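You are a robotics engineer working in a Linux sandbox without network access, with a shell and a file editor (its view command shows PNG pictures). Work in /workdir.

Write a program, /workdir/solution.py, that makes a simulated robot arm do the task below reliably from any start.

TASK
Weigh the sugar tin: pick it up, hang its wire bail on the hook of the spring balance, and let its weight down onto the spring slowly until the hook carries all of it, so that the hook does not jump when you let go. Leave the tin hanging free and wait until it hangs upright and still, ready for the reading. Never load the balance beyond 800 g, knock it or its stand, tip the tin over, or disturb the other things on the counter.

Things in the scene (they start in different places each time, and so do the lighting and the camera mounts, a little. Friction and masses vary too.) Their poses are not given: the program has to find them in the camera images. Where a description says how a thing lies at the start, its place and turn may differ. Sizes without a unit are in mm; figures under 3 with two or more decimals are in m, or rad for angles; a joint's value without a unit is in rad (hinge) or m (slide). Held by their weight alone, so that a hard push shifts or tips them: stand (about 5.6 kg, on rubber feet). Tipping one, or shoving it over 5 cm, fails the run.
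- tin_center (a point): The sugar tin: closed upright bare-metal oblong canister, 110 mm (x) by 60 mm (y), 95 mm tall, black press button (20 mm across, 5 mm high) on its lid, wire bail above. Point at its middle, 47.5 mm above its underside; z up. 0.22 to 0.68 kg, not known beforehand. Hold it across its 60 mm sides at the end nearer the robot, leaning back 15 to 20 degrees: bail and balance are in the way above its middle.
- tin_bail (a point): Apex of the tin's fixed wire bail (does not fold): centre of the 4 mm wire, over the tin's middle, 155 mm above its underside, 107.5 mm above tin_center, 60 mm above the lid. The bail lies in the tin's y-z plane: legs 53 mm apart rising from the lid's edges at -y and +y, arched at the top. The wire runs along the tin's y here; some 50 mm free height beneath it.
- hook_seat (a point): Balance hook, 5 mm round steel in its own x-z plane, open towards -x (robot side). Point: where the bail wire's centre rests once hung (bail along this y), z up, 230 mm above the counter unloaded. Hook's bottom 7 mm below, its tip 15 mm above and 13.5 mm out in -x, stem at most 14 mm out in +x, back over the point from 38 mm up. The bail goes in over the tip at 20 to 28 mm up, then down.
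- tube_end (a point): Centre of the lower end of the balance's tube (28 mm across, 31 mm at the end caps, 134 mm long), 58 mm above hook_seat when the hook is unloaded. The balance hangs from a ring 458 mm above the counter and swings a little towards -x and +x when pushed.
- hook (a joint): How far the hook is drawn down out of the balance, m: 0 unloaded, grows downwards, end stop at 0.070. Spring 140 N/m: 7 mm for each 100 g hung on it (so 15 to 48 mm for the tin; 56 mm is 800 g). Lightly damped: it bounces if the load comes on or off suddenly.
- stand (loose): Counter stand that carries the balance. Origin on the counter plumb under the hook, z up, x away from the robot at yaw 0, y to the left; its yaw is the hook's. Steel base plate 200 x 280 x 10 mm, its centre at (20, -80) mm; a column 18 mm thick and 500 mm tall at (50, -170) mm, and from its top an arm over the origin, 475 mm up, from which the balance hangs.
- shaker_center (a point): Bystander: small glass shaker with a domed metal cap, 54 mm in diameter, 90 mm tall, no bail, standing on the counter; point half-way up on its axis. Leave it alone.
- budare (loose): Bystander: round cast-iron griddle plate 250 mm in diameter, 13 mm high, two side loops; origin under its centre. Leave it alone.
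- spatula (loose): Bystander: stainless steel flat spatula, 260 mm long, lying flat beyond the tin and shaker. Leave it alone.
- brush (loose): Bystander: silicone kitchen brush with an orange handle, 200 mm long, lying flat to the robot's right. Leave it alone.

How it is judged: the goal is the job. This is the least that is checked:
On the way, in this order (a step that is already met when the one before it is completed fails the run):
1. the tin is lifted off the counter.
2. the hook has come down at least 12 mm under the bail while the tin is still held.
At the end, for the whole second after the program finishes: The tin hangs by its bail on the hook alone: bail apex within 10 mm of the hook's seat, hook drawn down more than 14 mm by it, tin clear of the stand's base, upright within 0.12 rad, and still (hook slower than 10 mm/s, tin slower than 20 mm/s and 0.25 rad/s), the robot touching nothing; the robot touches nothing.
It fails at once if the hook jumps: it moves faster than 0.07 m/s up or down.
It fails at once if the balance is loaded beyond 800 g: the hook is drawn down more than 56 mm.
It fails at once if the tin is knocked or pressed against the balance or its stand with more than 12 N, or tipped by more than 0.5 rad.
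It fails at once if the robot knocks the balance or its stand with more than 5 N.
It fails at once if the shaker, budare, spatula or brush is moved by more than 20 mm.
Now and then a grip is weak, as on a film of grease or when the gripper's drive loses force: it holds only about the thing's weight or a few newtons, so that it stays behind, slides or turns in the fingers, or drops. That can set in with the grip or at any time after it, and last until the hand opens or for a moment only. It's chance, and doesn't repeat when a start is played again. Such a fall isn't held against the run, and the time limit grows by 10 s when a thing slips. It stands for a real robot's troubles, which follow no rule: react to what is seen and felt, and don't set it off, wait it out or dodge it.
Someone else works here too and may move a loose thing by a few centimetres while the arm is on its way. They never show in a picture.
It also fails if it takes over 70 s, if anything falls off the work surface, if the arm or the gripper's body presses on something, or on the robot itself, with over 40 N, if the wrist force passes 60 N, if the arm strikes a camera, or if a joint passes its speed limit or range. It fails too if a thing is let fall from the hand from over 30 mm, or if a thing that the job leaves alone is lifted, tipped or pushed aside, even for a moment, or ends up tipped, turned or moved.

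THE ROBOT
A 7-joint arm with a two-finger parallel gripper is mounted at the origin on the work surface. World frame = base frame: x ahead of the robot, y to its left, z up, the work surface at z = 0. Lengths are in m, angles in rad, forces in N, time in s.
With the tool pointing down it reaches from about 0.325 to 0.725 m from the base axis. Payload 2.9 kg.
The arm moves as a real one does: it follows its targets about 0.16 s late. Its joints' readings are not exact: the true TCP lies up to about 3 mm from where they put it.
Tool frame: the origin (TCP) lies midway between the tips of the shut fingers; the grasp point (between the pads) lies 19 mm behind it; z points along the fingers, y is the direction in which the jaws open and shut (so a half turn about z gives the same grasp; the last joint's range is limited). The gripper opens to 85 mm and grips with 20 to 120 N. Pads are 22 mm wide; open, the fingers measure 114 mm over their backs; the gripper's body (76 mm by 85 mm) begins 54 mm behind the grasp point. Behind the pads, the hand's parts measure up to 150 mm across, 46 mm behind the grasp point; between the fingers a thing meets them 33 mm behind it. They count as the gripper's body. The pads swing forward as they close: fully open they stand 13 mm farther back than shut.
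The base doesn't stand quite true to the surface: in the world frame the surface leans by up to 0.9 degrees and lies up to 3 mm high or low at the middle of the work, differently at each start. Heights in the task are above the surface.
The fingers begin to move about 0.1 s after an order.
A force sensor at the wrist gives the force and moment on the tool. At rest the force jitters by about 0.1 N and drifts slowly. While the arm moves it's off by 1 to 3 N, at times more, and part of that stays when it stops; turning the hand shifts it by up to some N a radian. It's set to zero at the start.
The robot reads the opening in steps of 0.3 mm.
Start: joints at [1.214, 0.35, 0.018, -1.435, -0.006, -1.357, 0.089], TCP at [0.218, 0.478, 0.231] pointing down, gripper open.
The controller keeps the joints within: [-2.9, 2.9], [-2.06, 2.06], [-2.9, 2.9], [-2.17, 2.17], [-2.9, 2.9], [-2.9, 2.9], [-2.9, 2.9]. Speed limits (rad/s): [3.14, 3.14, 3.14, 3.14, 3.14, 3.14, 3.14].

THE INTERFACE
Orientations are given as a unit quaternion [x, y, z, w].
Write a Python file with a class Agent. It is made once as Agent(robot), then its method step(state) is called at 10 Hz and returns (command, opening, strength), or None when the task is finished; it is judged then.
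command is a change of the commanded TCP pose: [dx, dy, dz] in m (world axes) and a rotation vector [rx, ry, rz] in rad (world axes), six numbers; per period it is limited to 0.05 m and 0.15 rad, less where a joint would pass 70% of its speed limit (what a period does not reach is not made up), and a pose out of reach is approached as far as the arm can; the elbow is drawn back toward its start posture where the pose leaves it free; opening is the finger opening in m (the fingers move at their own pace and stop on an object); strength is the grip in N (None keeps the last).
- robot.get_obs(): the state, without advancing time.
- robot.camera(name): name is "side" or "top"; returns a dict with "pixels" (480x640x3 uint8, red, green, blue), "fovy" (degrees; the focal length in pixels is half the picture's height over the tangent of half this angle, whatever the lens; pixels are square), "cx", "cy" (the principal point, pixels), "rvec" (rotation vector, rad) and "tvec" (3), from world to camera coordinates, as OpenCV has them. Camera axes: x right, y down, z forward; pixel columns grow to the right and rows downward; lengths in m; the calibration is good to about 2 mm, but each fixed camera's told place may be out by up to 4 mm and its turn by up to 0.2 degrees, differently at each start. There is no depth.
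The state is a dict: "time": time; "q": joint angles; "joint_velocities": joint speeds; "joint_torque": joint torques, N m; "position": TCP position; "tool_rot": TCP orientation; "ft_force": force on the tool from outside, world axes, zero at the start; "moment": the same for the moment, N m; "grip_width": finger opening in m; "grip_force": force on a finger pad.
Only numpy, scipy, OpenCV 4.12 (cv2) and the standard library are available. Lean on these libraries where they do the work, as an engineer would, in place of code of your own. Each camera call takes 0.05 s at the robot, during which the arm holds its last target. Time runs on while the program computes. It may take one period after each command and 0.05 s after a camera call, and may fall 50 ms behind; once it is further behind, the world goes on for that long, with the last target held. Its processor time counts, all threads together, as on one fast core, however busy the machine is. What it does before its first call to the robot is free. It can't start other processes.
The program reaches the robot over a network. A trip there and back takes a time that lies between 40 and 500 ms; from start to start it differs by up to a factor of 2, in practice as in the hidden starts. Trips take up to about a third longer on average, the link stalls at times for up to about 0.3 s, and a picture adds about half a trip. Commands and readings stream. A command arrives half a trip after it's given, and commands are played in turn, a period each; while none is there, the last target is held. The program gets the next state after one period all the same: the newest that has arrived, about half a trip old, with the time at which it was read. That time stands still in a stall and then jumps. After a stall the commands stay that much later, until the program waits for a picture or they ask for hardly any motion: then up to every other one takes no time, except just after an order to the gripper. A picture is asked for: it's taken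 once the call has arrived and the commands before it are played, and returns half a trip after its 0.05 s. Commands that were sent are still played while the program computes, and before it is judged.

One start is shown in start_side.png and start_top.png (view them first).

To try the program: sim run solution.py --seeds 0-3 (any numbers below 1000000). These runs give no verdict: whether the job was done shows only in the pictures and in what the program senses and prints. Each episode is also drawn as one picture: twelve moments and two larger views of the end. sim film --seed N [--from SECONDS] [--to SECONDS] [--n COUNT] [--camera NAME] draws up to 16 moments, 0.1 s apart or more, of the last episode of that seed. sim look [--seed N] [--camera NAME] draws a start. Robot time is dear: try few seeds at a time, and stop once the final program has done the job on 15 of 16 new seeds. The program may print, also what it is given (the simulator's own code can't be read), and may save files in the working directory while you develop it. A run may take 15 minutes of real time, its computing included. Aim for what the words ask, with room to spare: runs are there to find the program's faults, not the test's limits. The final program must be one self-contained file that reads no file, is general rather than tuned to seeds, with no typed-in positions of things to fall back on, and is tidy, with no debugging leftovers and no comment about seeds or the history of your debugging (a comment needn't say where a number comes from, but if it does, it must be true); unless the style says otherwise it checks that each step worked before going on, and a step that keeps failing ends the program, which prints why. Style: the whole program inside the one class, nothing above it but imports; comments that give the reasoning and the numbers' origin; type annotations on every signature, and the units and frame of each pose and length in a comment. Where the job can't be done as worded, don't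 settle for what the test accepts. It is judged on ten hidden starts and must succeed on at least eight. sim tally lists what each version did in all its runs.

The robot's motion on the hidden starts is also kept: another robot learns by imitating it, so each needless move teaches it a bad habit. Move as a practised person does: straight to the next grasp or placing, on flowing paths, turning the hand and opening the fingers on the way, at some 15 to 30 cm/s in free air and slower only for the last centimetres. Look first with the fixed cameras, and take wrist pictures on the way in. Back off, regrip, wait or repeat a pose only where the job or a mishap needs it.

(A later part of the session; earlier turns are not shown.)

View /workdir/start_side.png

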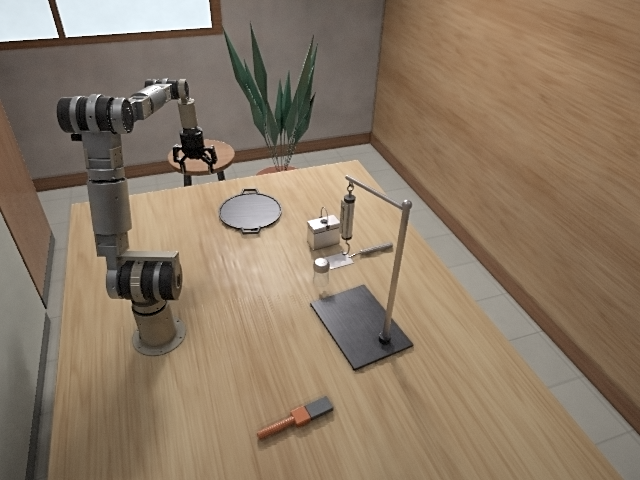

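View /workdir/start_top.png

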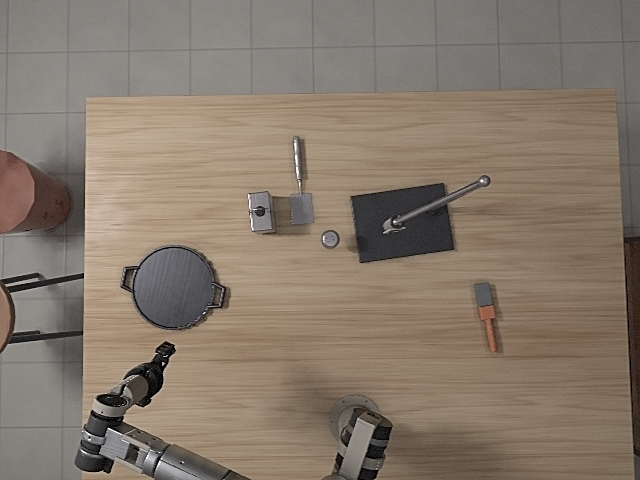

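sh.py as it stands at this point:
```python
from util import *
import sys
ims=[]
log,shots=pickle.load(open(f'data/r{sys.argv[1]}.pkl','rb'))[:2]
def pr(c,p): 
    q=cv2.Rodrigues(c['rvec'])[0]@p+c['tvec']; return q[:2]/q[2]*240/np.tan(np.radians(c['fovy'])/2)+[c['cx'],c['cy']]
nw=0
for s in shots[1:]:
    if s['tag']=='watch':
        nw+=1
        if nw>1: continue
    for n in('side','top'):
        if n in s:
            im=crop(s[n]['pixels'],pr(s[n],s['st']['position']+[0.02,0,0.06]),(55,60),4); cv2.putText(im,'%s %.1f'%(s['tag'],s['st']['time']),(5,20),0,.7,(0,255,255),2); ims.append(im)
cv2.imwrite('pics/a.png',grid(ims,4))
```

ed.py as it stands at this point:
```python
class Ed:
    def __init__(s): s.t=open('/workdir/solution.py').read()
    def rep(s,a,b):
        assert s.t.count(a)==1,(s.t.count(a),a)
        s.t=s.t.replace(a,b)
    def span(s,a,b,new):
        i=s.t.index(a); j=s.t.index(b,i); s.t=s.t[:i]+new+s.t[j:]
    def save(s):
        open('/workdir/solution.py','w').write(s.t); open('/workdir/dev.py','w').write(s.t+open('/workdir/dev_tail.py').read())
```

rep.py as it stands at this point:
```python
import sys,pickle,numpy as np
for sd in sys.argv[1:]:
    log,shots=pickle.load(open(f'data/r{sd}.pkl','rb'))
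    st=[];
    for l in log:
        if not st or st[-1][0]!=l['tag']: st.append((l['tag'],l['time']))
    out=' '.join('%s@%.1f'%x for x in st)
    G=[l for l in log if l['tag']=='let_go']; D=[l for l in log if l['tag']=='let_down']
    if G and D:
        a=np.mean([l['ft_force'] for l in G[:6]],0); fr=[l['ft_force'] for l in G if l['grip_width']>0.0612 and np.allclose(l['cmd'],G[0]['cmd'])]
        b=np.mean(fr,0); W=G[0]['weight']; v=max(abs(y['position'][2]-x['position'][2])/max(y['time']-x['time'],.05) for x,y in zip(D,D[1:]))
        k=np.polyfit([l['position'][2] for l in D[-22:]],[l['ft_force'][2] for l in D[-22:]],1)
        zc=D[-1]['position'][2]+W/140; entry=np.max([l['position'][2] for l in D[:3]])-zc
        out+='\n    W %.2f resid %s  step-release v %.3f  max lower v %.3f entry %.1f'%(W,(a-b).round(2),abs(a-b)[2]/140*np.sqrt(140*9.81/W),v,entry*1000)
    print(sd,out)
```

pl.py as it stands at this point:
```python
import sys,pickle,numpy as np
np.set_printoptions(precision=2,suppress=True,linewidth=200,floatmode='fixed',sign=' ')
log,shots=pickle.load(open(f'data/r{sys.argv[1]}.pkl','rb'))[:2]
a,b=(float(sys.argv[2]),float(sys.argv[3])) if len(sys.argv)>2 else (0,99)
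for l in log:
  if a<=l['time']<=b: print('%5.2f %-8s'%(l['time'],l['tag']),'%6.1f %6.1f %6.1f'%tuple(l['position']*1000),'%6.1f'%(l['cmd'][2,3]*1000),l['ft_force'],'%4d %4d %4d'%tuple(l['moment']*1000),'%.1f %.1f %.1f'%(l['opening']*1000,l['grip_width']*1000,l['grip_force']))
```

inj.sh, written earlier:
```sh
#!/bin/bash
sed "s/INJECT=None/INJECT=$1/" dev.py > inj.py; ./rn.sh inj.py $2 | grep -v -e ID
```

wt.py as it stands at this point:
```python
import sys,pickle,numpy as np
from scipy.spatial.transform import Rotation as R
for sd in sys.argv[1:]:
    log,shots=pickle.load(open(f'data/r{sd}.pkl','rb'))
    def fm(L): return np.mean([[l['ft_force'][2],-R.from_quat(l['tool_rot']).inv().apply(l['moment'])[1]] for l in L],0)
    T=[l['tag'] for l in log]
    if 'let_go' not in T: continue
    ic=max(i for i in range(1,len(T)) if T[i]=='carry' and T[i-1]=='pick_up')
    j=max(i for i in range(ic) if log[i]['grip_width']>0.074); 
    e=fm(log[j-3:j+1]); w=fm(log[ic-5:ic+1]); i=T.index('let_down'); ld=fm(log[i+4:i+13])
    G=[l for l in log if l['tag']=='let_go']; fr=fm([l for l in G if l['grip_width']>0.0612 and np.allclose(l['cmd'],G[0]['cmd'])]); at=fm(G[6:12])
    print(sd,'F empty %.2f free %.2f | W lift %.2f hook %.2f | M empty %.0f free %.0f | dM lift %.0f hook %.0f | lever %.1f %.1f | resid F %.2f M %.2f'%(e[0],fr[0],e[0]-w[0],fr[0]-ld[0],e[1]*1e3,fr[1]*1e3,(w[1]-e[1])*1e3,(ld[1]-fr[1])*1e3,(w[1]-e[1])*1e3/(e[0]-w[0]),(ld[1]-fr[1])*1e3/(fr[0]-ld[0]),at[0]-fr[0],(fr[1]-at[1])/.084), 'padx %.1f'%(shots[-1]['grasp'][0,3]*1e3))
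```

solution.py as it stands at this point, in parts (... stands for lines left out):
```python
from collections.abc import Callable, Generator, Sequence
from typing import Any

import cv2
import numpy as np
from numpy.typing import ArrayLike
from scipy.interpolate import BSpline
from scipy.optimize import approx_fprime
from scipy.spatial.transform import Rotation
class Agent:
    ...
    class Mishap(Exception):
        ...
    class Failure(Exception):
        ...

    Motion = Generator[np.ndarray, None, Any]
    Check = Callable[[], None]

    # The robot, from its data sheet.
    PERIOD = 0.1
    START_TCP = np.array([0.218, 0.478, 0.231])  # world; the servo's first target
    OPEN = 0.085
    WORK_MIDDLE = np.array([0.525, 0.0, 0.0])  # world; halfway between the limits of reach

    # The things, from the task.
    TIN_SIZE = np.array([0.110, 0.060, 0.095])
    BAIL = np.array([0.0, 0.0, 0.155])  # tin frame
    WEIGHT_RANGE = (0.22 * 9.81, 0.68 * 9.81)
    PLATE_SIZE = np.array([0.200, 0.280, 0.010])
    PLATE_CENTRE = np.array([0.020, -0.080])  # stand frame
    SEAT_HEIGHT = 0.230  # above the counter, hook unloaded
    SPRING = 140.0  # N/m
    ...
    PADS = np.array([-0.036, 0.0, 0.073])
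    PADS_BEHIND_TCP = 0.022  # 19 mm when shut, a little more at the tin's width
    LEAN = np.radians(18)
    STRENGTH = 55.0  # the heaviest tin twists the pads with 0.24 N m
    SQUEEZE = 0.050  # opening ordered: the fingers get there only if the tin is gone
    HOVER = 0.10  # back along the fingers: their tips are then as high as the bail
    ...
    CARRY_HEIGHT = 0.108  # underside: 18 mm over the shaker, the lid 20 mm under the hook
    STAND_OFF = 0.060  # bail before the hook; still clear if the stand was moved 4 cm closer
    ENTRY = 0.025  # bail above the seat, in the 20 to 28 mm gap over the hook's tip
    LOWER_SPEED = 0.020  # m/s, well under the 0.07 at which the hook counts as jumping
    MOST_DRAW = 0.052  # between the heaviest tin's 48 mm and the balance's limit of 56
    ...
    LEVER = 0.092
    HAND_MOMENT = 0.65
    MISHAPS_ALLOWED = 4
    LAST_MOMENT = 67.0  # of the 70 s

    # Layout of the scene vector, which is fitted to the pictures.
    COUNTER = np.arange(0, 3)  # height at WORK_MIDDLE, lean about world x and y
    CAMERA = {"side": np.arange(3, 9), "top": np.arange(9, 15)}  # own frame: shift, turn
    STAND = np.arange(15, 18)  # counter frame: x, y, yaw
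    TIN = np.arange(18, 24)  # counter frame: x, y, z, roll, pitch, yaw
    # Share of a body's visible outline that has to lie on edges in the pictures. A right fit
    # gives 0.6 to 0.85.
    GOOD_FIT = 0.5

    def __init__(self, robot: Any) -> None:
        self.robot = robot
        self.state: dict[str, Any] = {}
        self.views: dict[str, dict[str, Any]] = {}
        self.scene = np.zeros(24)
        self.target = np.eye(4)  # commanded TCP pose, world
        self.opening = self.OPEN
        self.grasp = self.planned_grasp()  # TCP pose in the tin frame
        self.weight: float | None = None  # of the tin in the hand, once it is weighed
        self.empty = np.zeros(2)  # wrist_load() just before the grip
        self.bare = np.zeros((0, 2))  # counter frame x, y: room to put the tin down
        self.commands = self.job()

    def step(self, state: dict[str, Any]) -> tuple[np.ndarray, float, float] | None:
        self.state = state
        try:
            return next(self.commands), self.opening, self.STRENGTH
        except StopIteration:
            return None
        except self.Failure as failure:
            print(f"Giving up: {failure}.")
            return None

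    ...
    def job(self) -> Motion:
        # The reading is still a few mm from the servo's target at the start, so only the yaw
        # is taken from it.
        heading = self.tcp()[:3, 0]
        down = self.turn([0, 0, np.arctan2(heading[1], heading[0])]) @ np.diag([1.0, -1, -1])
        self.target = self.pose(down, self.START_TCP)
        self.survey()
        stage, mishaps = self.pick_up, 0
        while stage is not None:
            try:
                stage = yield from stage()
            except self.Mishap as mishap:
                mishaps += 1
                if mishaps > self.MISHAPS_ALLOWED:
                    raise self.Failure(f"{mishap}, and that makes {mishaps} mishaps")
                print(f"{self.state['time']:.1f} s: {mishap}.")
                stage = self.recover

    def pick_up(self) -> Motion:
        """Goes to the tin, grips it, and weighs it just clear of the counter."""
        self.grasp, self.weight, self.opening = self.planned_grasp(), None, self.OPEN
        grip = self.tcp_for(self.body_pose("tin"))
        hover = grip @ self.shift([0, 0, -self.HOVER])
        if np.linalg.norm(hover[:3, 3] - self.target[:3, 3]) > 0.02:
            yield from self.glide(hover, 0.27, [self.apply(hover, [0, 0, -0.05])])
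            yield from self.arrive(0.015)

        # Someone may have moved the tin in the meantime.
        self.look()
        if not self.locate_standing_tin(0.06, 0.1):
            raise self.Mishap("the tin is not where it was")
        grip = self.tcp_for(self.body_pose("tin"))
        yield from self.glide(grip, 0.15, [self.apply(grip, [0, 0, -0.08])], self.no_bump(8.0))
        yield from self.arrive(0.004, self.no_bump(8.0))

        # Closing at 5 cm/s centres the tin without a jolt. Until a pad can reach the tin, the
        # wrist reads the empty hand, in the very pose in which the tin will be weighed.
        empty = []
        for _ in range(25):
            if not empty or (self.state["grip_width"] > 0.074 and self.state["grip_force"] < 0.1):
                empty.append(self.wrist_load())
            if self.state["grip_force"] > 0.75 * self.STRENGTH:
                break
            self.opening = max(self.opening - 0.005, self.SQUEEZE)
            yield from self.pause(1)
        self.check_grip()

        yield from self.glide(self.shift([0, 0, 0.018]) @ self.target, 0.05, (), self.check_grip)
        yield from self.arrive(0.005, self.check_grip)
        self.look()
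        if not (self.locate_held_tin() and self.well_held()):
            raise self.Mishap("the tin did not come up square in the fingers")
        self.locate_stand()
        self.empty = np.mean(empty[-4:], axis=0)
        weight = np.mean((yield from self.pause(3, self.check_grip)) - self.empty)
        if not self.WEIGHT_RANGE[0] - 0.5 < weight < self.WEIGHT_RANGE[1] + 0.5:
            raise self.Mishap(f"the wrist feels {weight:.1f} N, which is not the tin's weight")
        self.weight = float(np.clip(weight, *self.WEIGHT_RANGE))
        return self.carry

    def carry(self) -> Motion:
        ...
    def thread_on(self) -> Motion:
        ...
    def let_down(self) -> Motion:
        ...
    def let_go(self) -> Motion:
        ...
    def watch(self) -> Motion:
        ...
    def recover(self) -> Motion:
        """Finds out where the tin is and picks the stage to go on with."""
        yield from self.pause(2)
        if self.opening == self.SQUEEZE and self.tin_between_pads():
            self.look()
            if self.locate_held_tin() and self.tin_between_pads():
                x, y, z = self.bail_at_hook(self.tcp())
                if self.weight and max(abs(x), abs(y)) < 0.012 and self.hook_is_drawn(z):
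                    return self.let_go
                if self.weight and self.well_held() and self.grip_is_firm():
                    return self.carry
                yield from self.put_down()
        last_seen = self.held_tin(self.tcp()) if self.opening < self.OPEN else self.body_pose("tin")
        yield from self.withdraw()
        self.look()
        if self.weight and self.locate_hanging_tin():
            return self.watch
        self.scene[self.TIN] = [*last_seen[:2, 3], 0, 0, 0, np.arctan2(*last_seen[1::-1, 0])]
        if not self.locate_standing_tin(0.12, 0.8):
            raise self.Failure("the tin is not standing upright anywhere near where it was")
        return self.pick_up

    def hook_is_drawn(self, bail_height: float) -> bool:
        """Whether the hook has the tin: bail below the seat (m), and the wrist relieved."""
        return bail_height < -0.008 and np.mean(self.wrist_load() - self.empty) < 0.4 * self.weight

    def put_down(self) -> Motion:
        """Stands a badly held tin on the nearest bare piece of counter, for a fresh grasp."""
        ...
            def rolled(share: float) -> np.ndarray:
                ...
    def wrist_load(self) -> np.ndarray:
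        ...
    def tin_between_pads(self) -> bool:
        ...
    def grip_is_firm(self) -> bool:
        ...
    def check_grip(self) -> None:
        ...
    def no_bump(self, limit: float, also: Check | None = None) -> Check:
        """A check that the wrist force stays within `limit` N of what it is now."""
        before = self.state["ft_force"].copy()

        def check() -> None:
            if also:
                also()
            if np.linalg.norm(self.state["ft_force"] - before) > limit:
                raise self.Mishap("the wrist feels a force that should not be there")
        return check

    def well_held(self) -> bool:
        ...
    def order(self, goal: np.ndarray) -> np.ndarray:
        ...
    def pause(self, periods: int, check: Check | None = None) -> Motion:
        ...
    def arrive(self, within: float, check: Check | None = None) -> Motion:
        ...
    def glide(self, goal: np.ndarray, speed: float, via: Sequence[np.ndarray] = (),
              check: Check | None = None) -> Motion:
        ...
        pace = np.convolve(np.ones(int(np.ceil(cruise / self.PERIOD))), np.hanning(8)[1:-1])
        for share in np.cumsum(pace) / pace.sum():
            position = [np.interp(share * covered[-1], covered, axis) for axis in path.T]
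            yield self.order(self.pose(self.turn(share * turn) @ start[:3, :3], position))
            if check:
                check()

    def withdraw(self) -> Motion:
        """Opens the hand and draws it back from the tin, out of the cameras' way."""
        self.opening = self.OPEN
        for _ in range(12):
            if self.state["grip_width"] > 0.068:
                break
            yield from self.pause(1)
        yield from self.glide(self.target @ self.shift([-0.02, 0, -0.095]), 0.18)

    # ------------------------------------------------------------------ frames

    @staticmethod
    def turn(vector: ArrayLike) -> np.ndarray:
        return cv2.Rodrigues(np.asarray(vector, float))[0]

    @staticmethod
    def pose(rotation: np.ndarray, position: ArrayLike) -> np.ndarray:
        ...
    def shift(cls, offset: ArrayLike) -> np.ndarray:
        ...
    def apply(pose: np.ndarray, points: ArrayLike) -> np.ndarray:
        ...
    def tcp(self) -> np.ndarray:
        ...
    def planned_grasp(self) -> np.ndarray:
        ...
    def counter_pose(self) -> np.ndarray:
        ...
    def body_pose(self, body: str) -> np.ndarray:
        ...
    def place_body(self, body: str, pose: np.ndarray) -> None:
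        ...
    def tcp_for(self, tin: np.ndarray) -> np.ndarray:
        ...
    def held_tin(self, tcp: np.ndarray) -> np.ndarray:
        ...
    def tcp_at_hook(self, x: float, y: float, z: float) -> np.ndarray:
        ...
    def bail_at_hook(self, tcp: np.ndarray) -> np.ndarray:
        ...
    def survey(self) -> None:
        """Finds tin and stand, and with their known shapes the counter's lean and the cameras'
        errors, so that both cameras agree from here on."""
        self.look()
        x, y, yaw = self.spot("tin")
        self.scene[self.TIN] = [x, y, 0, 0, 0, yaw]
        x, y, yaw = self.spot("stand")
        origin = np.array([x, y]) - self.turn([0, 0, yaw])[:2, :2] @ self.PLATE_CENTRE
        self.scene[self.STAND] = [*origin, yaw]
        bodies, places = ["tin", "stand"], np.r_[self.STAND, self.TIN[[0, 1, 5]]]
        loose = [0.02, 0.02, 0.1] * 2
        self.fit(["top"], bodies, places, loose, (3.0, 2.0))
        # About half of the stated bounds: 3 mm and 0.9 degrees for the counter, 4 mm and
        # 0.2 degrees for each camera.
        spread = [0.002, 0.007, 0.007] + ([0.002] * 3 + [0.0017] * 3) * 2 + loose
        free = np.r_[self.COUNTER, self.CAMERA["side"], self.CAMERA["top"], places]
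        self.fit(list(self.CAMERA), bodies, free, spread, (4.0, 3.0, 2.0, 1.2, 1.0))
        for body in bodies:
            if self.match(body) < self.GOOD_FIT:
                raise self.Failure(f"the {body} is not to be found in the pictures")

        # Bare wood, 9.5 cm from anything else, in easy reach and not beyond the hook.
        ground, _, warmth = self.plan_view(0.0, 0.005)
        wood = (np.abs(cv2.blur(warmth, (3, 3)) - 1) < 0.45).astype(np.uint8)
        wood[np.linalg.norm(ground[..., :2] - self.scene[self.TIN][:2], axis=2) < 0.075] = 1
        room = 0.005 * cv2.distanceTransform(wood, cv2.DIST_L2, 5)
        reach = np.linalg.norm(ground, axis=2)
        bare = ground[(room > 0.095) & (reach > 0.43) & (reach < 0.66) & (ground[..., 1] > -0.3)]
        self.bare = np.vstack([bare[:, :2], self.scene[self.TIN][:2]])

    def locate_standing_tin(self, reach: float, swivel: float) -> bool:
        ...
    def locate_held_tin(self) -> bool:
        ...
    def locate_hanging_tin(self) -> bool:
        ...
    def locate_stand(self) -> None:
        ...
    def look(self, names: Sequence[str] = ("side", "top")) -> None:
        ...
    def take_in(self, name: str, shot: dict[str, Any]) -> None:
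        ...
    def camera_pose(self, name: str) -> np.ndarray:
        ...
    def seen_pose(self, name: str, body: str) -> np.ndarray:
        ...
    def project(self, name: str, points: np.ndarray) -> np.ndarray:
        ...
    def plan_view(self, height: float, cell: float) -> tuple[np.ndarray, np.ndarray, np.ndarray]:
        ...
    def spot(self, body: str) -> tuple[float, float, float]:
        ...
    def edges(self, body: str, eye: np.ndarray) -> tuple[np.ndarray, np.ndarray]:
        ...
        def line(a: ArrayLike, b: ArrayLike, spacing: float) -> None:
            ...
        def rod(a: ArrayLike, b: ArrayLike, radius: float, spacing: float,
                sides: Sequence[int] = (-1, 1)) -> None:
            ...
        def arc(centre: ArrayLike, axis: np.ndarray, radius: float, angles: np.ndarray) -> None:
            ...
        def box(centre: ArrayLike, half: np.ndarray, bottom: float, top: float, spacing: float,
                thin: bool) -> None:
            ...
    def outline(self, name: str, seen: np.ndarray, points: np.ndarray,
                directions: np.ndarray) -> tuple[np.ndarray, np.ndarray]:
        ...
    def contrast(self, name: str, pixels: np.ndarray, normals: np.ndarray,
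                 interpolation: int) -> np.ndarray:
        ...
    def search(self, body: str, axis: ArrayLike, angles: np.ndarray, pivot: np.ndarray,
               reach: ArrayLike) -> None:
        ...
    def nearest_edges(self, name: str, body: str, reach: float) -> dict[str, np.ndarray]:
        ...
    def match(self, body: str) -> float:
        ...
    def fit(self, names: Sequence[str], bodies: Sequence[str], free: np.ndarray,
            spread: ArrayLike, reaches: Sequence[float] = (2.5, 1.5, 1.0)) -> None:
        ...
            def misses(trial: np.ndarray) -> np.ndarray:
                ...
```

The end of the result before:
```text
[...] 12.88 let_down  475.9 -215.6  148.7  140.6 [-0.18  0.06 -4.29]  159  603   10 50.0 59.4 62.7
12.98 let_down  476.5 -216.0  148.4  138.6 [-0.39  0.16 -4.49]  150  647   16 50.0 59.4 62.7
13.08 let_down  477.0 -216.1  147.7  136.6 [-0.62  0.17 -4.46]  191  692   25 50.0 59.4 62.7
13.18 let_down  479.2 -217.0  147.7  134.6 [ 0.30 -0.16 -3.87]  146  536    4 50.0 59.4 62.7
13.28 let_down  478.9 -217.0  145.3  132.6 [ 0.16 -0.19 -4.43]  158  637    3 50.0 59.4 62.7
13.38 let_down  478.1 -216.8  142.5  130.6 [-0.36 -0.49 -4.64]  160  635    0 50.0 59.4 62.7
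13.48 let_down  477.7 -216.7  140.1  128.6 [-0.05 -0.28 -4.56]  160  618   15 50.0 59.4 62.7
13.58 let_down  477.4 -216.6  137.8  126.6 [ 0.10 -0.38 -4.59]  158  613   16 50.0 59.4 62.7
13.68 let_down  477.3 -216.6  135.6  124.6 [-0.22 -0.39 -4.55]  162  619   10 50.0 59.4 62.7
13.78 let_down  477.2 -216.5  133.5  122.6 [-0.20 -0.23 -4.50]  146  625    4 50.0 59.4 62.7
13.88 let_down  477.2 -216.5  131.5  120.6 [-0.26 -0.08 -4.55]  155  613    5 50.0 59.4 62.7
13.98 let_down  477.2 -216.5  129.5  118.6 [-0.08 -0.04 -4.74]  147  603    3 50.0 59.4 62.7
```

```bash
cd /workdir; python3 sh.py 4; python3 - <<'E'
import pickle,numpy as np
np.set_printoptions(precision=3,suppress=True,linewidth=200)
l,s=pickle.load(open('/workdir/data/r4.pkl','rb'))
for x in s: print(x['tag'],x['st']['time'],x['fit_tin'][18:] if 'fit_tin' in x else '')
E
```

View /workdir/pics/a.png

View /workdir/pics/film_44_4.png

```text
 0.225 [ 0.47   0.259  0.     0.     0.    -0.064]
pick_up 2.9583 [ 0.47   0.259  0.     0.     0.    -0.06 ]
pick_up 6.4917 [ 0.469  0.259  0.018  0.002 -0.006 -0.066]
recover 8.8917 [ 0.521  0.007  0.09   0.001 -0.042 -0.169]
recover 12.475 [ 0.334  0.041  0.     0.     0.    -0.013]
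```

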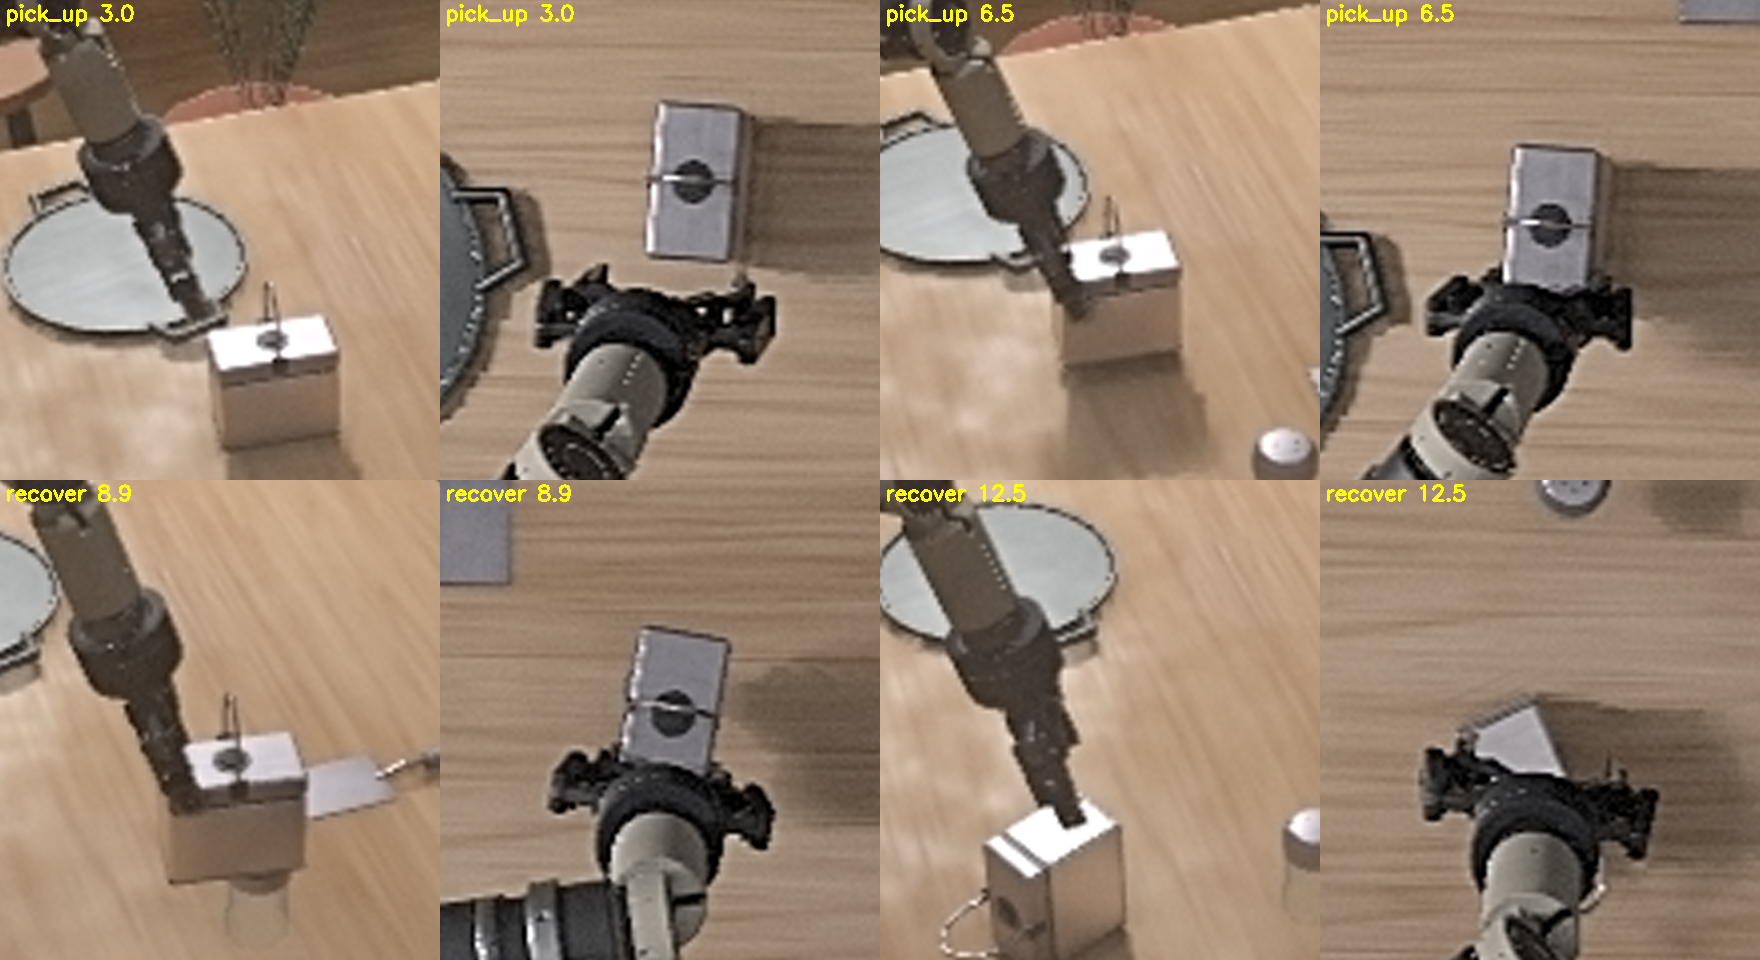

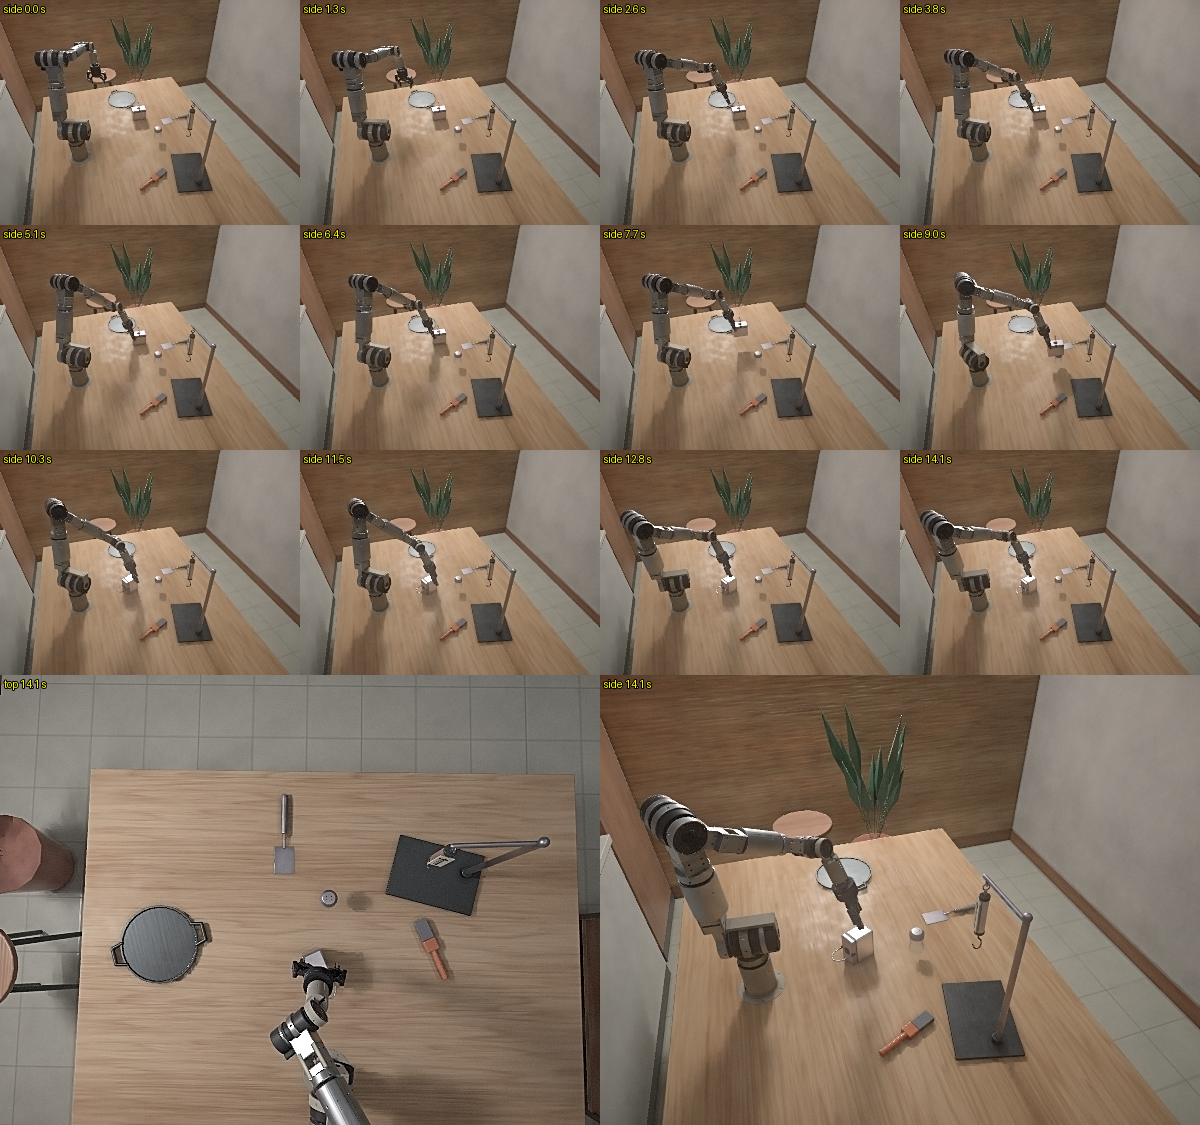

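```bash
cd /workdir; python3 - <<'E'
from ed import Ed
e=Ed(); rep=e.rep
e.span("    def pick_up(self)","        yield from self.arrive(0.004, self.no_bump(8.0))",'''    def approach(self) -> Motion:
        """Brings the open hand above the tin and looks again: someone may have moved it."""
        self.grasp = self.planned_grasp()
        hover = self.backed_off(self.tcp_for(self.body_pose("tin")))
        if np.linalg.norm(hover[:3, 3] - self.target[:3, 3]) > 0.02:
            yield from self.glide(hover, 0.27, [hover[:3, 3] + [0, 0, 0.05]])
            yield from self.arrive(0.015)
        self.look()
        if not self.locate_standing_tin(0.06, 0.1):
            raise self.Mishap("the tin is not where it was")
        return self.pick_up

    def pick_up(self) -> Motion:
        """Grips the tin and weighs it just clear of the counter."""
        self.grasp, self.weight = self.planned_grasp(), None
        grip = self.tcp_for(self.body_pose("tin"))
        above = grip[2, 3] + 0.05 < self.target[2, 3]
        via = [self.apply(grip, [0, 0, -0.08])] if above else []
        yield from self.glide(grip, 0.15, via, self.no_bump(8.0))
''')
rep("stage, mishaps = self.pick_up, 0","stage, mishaps = self.approach, 0")
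rep("""        self.state = state
        try:""","""        self.state = state
        self.forces.append(state["ft_force"])
        try:""")
rep("""        self.views: dict""","""        self.forces: deque[np.ndarray] = deque(maxlen=5)  # the wrist's latest, world
        self.views: dict""")
rep("from collections.abc","from collections import deque\nfrom collections.abc")
rep('''of what it is now."""
        before = self.state["ft_force"].copy()''','''of what it has just been."""
        before = np.median(self.forces, axis=0)''')
rep("""    OPEN = 0.085
""","""    OPEN = 0.085
    NEAREST = 0.41  # TCP from the base axis: with the hand leant back, the elbow's limit is near
""")
rep("GOOD_FIT = 0.5","GOOD_FIT = 0.56")
rep("gives 0.6 to 0.85","gives 0.7 to 0.9, a wrong one under 0.5")
rep("(reach > 0.43)","(reach > 0.47)")
e.span("    def withdraw(self)","    # ------------------------------------------------------------------ frames",'''    def open_hand(self) -> Motion:
        self.opening = self.OPEN
        for _ in range(20):
            if self.state["grip_width"] > 0.068:
                return
            yield from self.pause(1)
        raise self.Failure("the hand does not open")

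    def withdraw(self) -> Motion:
        """Opens the hand and draws it back from the tin, out of the cameras' way."""
        yield from self.open_hand()
        yield from self.glide(self.backed_off(self.target), 0.18)

    def backed_off(self, tcp: np.ndarray) -> np.ndarray:
        """The TCP pose (world) back along the fingers from `tcp`, as far as the reach allows."""
        pose = tcp @ self.shift([0, 0, -self.HOVER])
        nearest = min(self.NEAREST, np.hypot(*tcp[:2, 3]))
        pose[:2, 3] *= max(nearest / np.hypot(*pose[:2, 3]), 1.0)
        return pose

''')
e.span("                yield from self.put_down()\n","    def hook_is_drawn",'''                square = self.well_held()
                yield from self.put_down()
                # A tin that kept its place in the fingers can be gripped afresh on the spot.
                if square:
                    self.place_standing_tin(self.held_tin(self.target))
                    yield from self.open_hand()
                    self.look()
                    seen = self.locate_standing_tin(0.008, 0.1)
                    grip = self.counter_pose() @ self.body_pose("tin") @ self.planned_grasp()
                    if seen and np.linalg.norm(grip[:3, 3] - self.target[:3, 3]) < 0.02:
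                        return self.pick_up
        last_seen = self.held_tin(self.tcp()) if self.opening < self.OPEN else self.body_pose("tin")
        yield from self.withdraw()
        yield from self.arrive(0.006)
        self.look()
        if self.weight and self.locate_hanging_tin():
            return self.watch
        self.place_standing_tin(last_seen)
        if not self.locate_standing_tin(0.12, 0.8):
            raise self.Failure("the tin is not standing upright anywhere near where it was")
        return self.approach

    def place_standing_tin(self, tin: np.ndarray) -> None:
        """Enters in the scene that the tin stands upright below `tin` (counter frame)."""
        self.scene[self.TIN] = [*tin[:2, 3], 0, 0, 0, np.arctan2(-tin[0, 1], tin[1, 1])]

''')
e.save()
E
sed -i "s/=='pick_up')/=='pick_up')/" wt.py
./inj.sh "('carry',0.8,0.35,0.06045)" 6; ./inj.sh "('carry',0.8,99,0.06032)" 11; ./inj.sh "('thread_on',0.4,0.4,0.0605)" 13;./inj.sh "('pick_up',2.6,99,0.06035)" 15
```

```text
seed 6: ran (30.61 s, 0.69 s of it while the program computed)
  peaks (forces smoothed over 0.04 s; joint_speed as a share of its limit): {'wrist_N': 9.69, 'joint_speed': 0.39}
  printed:
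    8.2 s: the grip has gone weak.
    The tin hangs still, 0.01 rad from upright, and draws the hook down 32 mm: about 456 g.
    t0.73 s0.88 t0.75 t0.77 t0.77 s0.86 t0.18 t0.33 t0.15 t0.77 t0.77 t0.82 t0.83 s0.87 s0.83 t0.78 t0.81 t0.83
seed 6 drawn, picture: /workdir/pics/film_46_6.png
1 run
seed 11: ran (30.73 s, 0.71 s of it while the program computed)
  peaks (forces smoothed over 0.04 s; joint_speed as a share of its limit): {'wrist_N': 7.33, 'joint_speed': 0.47}
  printed:
    8.3 s: the grip has gone weak.
    The tin hangs still, 0.01 rad from upright, and draws the hook down 35 mm: about 506 g.
    t0.82 s0.86 t0.81 t0.79 t0.77 s0.87 t0.17 t0.28 t0.12 t0.71 t0.73 t0.81 t0.81 s0.86 s0.84 t0.79 t0.79 t0.68
seed 11 drawn, picture: /workdir/pics/film_47_11.png
1 run
seed 13: ran (12.89 s, 0.59 s of it while the program computed)
  peaks (forces smoothed over 0.04 s; joint_speed as a share of its limit): {'wrist_N': 7.21, 'joint_speed': 0.35}; upsets: ['tin was moved 32 mm at 2.2 s']
  printed:
    9.1 s: the grip has gone weak.
    Giving up: the tin is not standing upright anywhere near where it was.
    t0.79 s0.80 t0.82 t0.80 t0.79 s0.81 s0.78 t0.89 t0.90 t0.12 t0.19 t0.10 t0.52
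seed 13 drawn, picture: /workdir/pics/film_48_13.png
1 run
seed 15: ran (31.17 s, 0.62 s of it while the program computed)
  peaks (forces smoothed over 0.04 s; joint_speed as a share of its limit): {'wrist_N': 6.99, 'joint_speed': 0.26}
  printed:
    5.6 s: the grip has gone weak.
    The tin hangs still, 0.03 rad from upright, and draws the hook down 41 mm: about 584 g.
    t0.76 s0.82 t0.75 t0.71 t0.80 t0.75 t0.77 t0.84 t0.84 s0.84 s0.79 t0.91 t0.91 t0.87
seed 15 drawn, picture: /workdir/pics/film_49_15.png
1 run
```

```bash
cd /workdir; python3 sh.py 13; cp pics/a.png pics/b.png; python3 sh.py 11; python3 rep.py 6 11 15; python3 pl.py 15 5 9 | cut -c1-100; python3 - <<'E'
import pickle,numpy as np
np.set_printoptions(precision=3,suppress=True,linewidth=200)
for sd in (13,15):
  l,s=pickle.load(open(f'/workdir/data/r{sd}.pkl','rb'))
  for x in s[:7]: print(x['tag'],x['st']['time'],x['fit_tin'][15:] if 'fit_tin' in x else '')
E
```

View /workdir/pics/b.png

View /workdir/pics/film_47_11.png

```text
6 approach@0.0 pick_up@3.2 carry@7.1 recover@8.2 approach@10.2 pick_up@11.8 carry@16.1 thread_on@17.7 let_down@19.5 let_go@23.3 watch@27.3
    W 4.51 resid [-0.36  1.32  0.03]  step-release v 0.004  max lower v 0.030 entry 23.4
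11 approach@0.0 pick_up@3.2 carry@7.2 recover@8.3 approach@10.4 pick_up@12.0 carry@16.3 thread_on@18.0 let_down@19.7 let_go@23.4 watch@27.2
    W 4.71 resid [ 0.31  1.01 -0.29]  step-release v 0.036  max lower v 0.032 entry 23.1
15 approach@0.0 pick_up@2.7 recover@5.6 pick_up@9.0 carry@13.7 thread_on@15.8 let_down@17.5 let_go@21.7 watch@26.4
    W 5.71 resid [-1.18 -2.69  0.32]  step-release v 0.035  max lower v 0.029 entry 25.3
 5.08 pick_up   432.2   72.6   51.8   52.5 [-0.57 -0.02  5.38]  160  158    7 50.0 59.4 61.7
 5.18 pick_up   432.2   72.5   51.8   54.7 [-0.22 -0.02  4.89]  131  145    9 50.0 59.4 61.7
 5.28 pick_up   432.1   72.5   51.8   58.2 [ 0.04  0.18  4.42]  142  113   -2 50.0 59.4 61.7
 5.38 pick_up   432.1   72.5   51.8   62.2 [ 1.91 -0.68  3.22]   68 -143  -34 50.0 59.4 61.8
 5.48 pick_up   429.6   72.1   52.0   65.7 [ 0.42  0.24 -0.07]  212 -236   35 50.0 59.4 61.3
 5.58 recover   426.6   71.1   54.0   65.7 [-1.58 -0.57 -2.98]  -12  464  -42 50.0 60.3 1.3
 5.68 recover   428.9   71.2   59.5   65.7 [-0.42 -1.14 -0.57]  -61  282  -56 50.0 60.3 0.4
 5.78 recover   430.4   71.2   63.2   65.7 [-0.50 -0.82 -0.25]  -71  265  -40 50.0 60.3 0.4
 6.19 recover   431.5   71.1   65.8   65.9 [-0.60 -0.84 -0.25]  -57  285  -45 50.0 60.3 0.3
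 6.29 recover   431.6   71.1   65.9   66.3 [-0.56 -0.78 -0.04]  -73  287  -44 50.0 60.3 0.3
 6.39 recover   431.7   71.1   66.0   66.6 [-0.39 -0.89 -0.41]  -58  268  -50 50.0 60.3 0.3
 6.48 recover   431.6   71.4   66.2   66.8 [-0.32 -1.02 -0.78]  -85  278  -61 50.0 60.3 0.5
 6.57 recover   431.6   71.8   66.3   66.8 [ 0.08 -0.73 -1.69]  -69  277  -63 50.0 60.3 1.0
 6.57 recover   431.6   71.8   66.3   66.8 [ 0.08 -0.73 -1.69]  -69  277  -63 60.5 60.3 1.0
 6.57 recover   431.6   71.8   66.3   66.8 [ 0.08 -0.73 -1.69]  -69  277  -63 60.8 60.3 1.0
 6.89 recover   431.3   72.3   66.8   66.8 [-0.06 -0.60 -2.53]  -37  336  -46 61.1 60.3 1.5
 6.99 recover   431.5   72.4   67.1   66.8 [-0.70 -0.61 -0.11]  -79  301  -63 61.7 60.6 0.4
 7.09 recover   432.0   72.4   67.5   66.8 [ 0.03 -0.39 -0.03]  -67  313  -54 62.4 60.9 0.4
 7.19 recover   432.1   72.5   67.6   66.8 [ 0.29 -0.28  0.34]   11  193    2 63.4 61.2 0.0
 7.29 recover   432.1   72.7   67.6   66.8 [ 0.22 -0.38  0.52]    8  204   -9 85.0 61.5 0.0
 7.39 recover   432.0   72.8   67.6   66.8 [ 0.01 -0.33  0.29]   27  180   -1 85.0 62.4 0.0
 7.49 recover   432.0   72.9   67.5   66.8 [-0.09 -0.27  0.35]   34  186    0 85.0 63.3 0.0
 7.59 recover   432.0   73.0   67.5   66.8 [-0.06 -0.27  0.43]   22  200   -4 85.0 66.8 0.0
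 7.69 recover   432.0   73.1   67.5   67.7 [-0.04 -0.27  0.40]   15  195    1 85.0 80.5 0.0
 7.79 recover   432.0   73.1   67.5   71.3 [-0.06 -0.25  0.34]   28  185  -12 85.0 84.9 0.0
 7.89 recover   431.9   73.1   67.5   79.2 [ 0.01 -0.24  0.40]   20  183   10 85.0 84.9 0.0
 7.99 recover   431.8   73.1   67.5   91.5 [ 0.15 -0.12  0.49]   24  182    0 85.0 84.9 0.0
 8.09 recover   431.1   72.3   68.4  106.5 [-0.09  0.13  0.34]   19  179   -9 85.0 84.9 0.0
 8.19 recover   429.4   71.4   72.0  122.3 [ 0.24 -0.22  0.53]   34  193  -16 85.0 84.9 0.0
 8.29 recover   427.2   71.0   79.5  137.4 [-0.12 -0.54  0.13]   -4  183  -21 85.0 84.9 0.0
 8.39 recover   424.1   71.9   91.0  149.6 [-0.28 -0.39 -0.19]   22  194    2 85.0 84.9 0.0
 8.49 recover   420.1   72.6  104.9  157.5 [ 0.29 -0.38  0.43]   17  199    0 85.0 84.9 0.0
 8.59 recover   415.6   73.1  119.8  161.1 [-0.52 -0.01 -0.29]    6  181    7 85.0 84.9 0.0
 8.69 recover   411.3   74.0  134.1  162.0 [-0.19 -0.19  0.49]    9  195   10 85.0 84.9 0.0
 8.79 recover   407.4   76.0  146.0  162.0 [-0.05 -0.51  0.20]   23  194    1 85.0 84.9 0.0
 8.89 recover   404.8   76.7  154.5  162.0 [-0.47 -0.65  1.00]   12  190  -10 85.0 84.9 0.0
 8.99 pick_up   403.5   75.9  159.1  161.2 [-0.16 -0.25  0.46]   13  186   -7 85.0 84.9 0.0
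 0.2167 [ 0.586 -0.167 -0.045  0.535  0.05   0.     0.     0.    -0.047]
approach 3.05 [ 0.586 -0.167 -0.045  0.516  0.024  0.     0.     0.    -0.039]
pick_up 6.2083 [ 0.586 -0.167 -0.045  0.514  0.026  0.016  0.003  0.004 -0.044]
carry 8.7417 [ 0.586 -0.167 -0.046  0.526 -0.165  0.101 -0.001  0.013 -0.049]
recover 9.5667 [ 0.586 -0.167 -0.046  0.538 -0.165  0.099 -0.001 -0.306 -0.048]
recover 11.3 [ 0.586 -0.167 -0.046  0.441 -0.194  0.     0.     0.    -0.916]
 0.225 [ 0.569 -0.191 -0.409  0.462  0.072  0.     0.     0.    -0.063]
approach 2.9833 [ 0.569 -0.191 -0.409  0.461  0.071  0.     0.     0.    -0.071]
recover 6.0417 [ 0.569 -0.191 -0.409  0.456  0.07  -0.001 -0.005 -0.014 -0.073]
recover 9.45 [ 0.569 -0.191 -0.409  0.455  0.072  0.     0.     0.    -0.094]
recover 9.95 [ 0.569 -0.191 -0.409  0.456  0.072  0.     0.     0.    -0.081]
pick_up 13.3167 [ 0.569 -0.191 -0.409  0.455  0.074  0.017  0.    -0.007 -0.078]
carry 16.025 [ 0.569 -0.192 -0.409  0.515 -0.166  0.099 -0.001 -0.002 -0.399]
```

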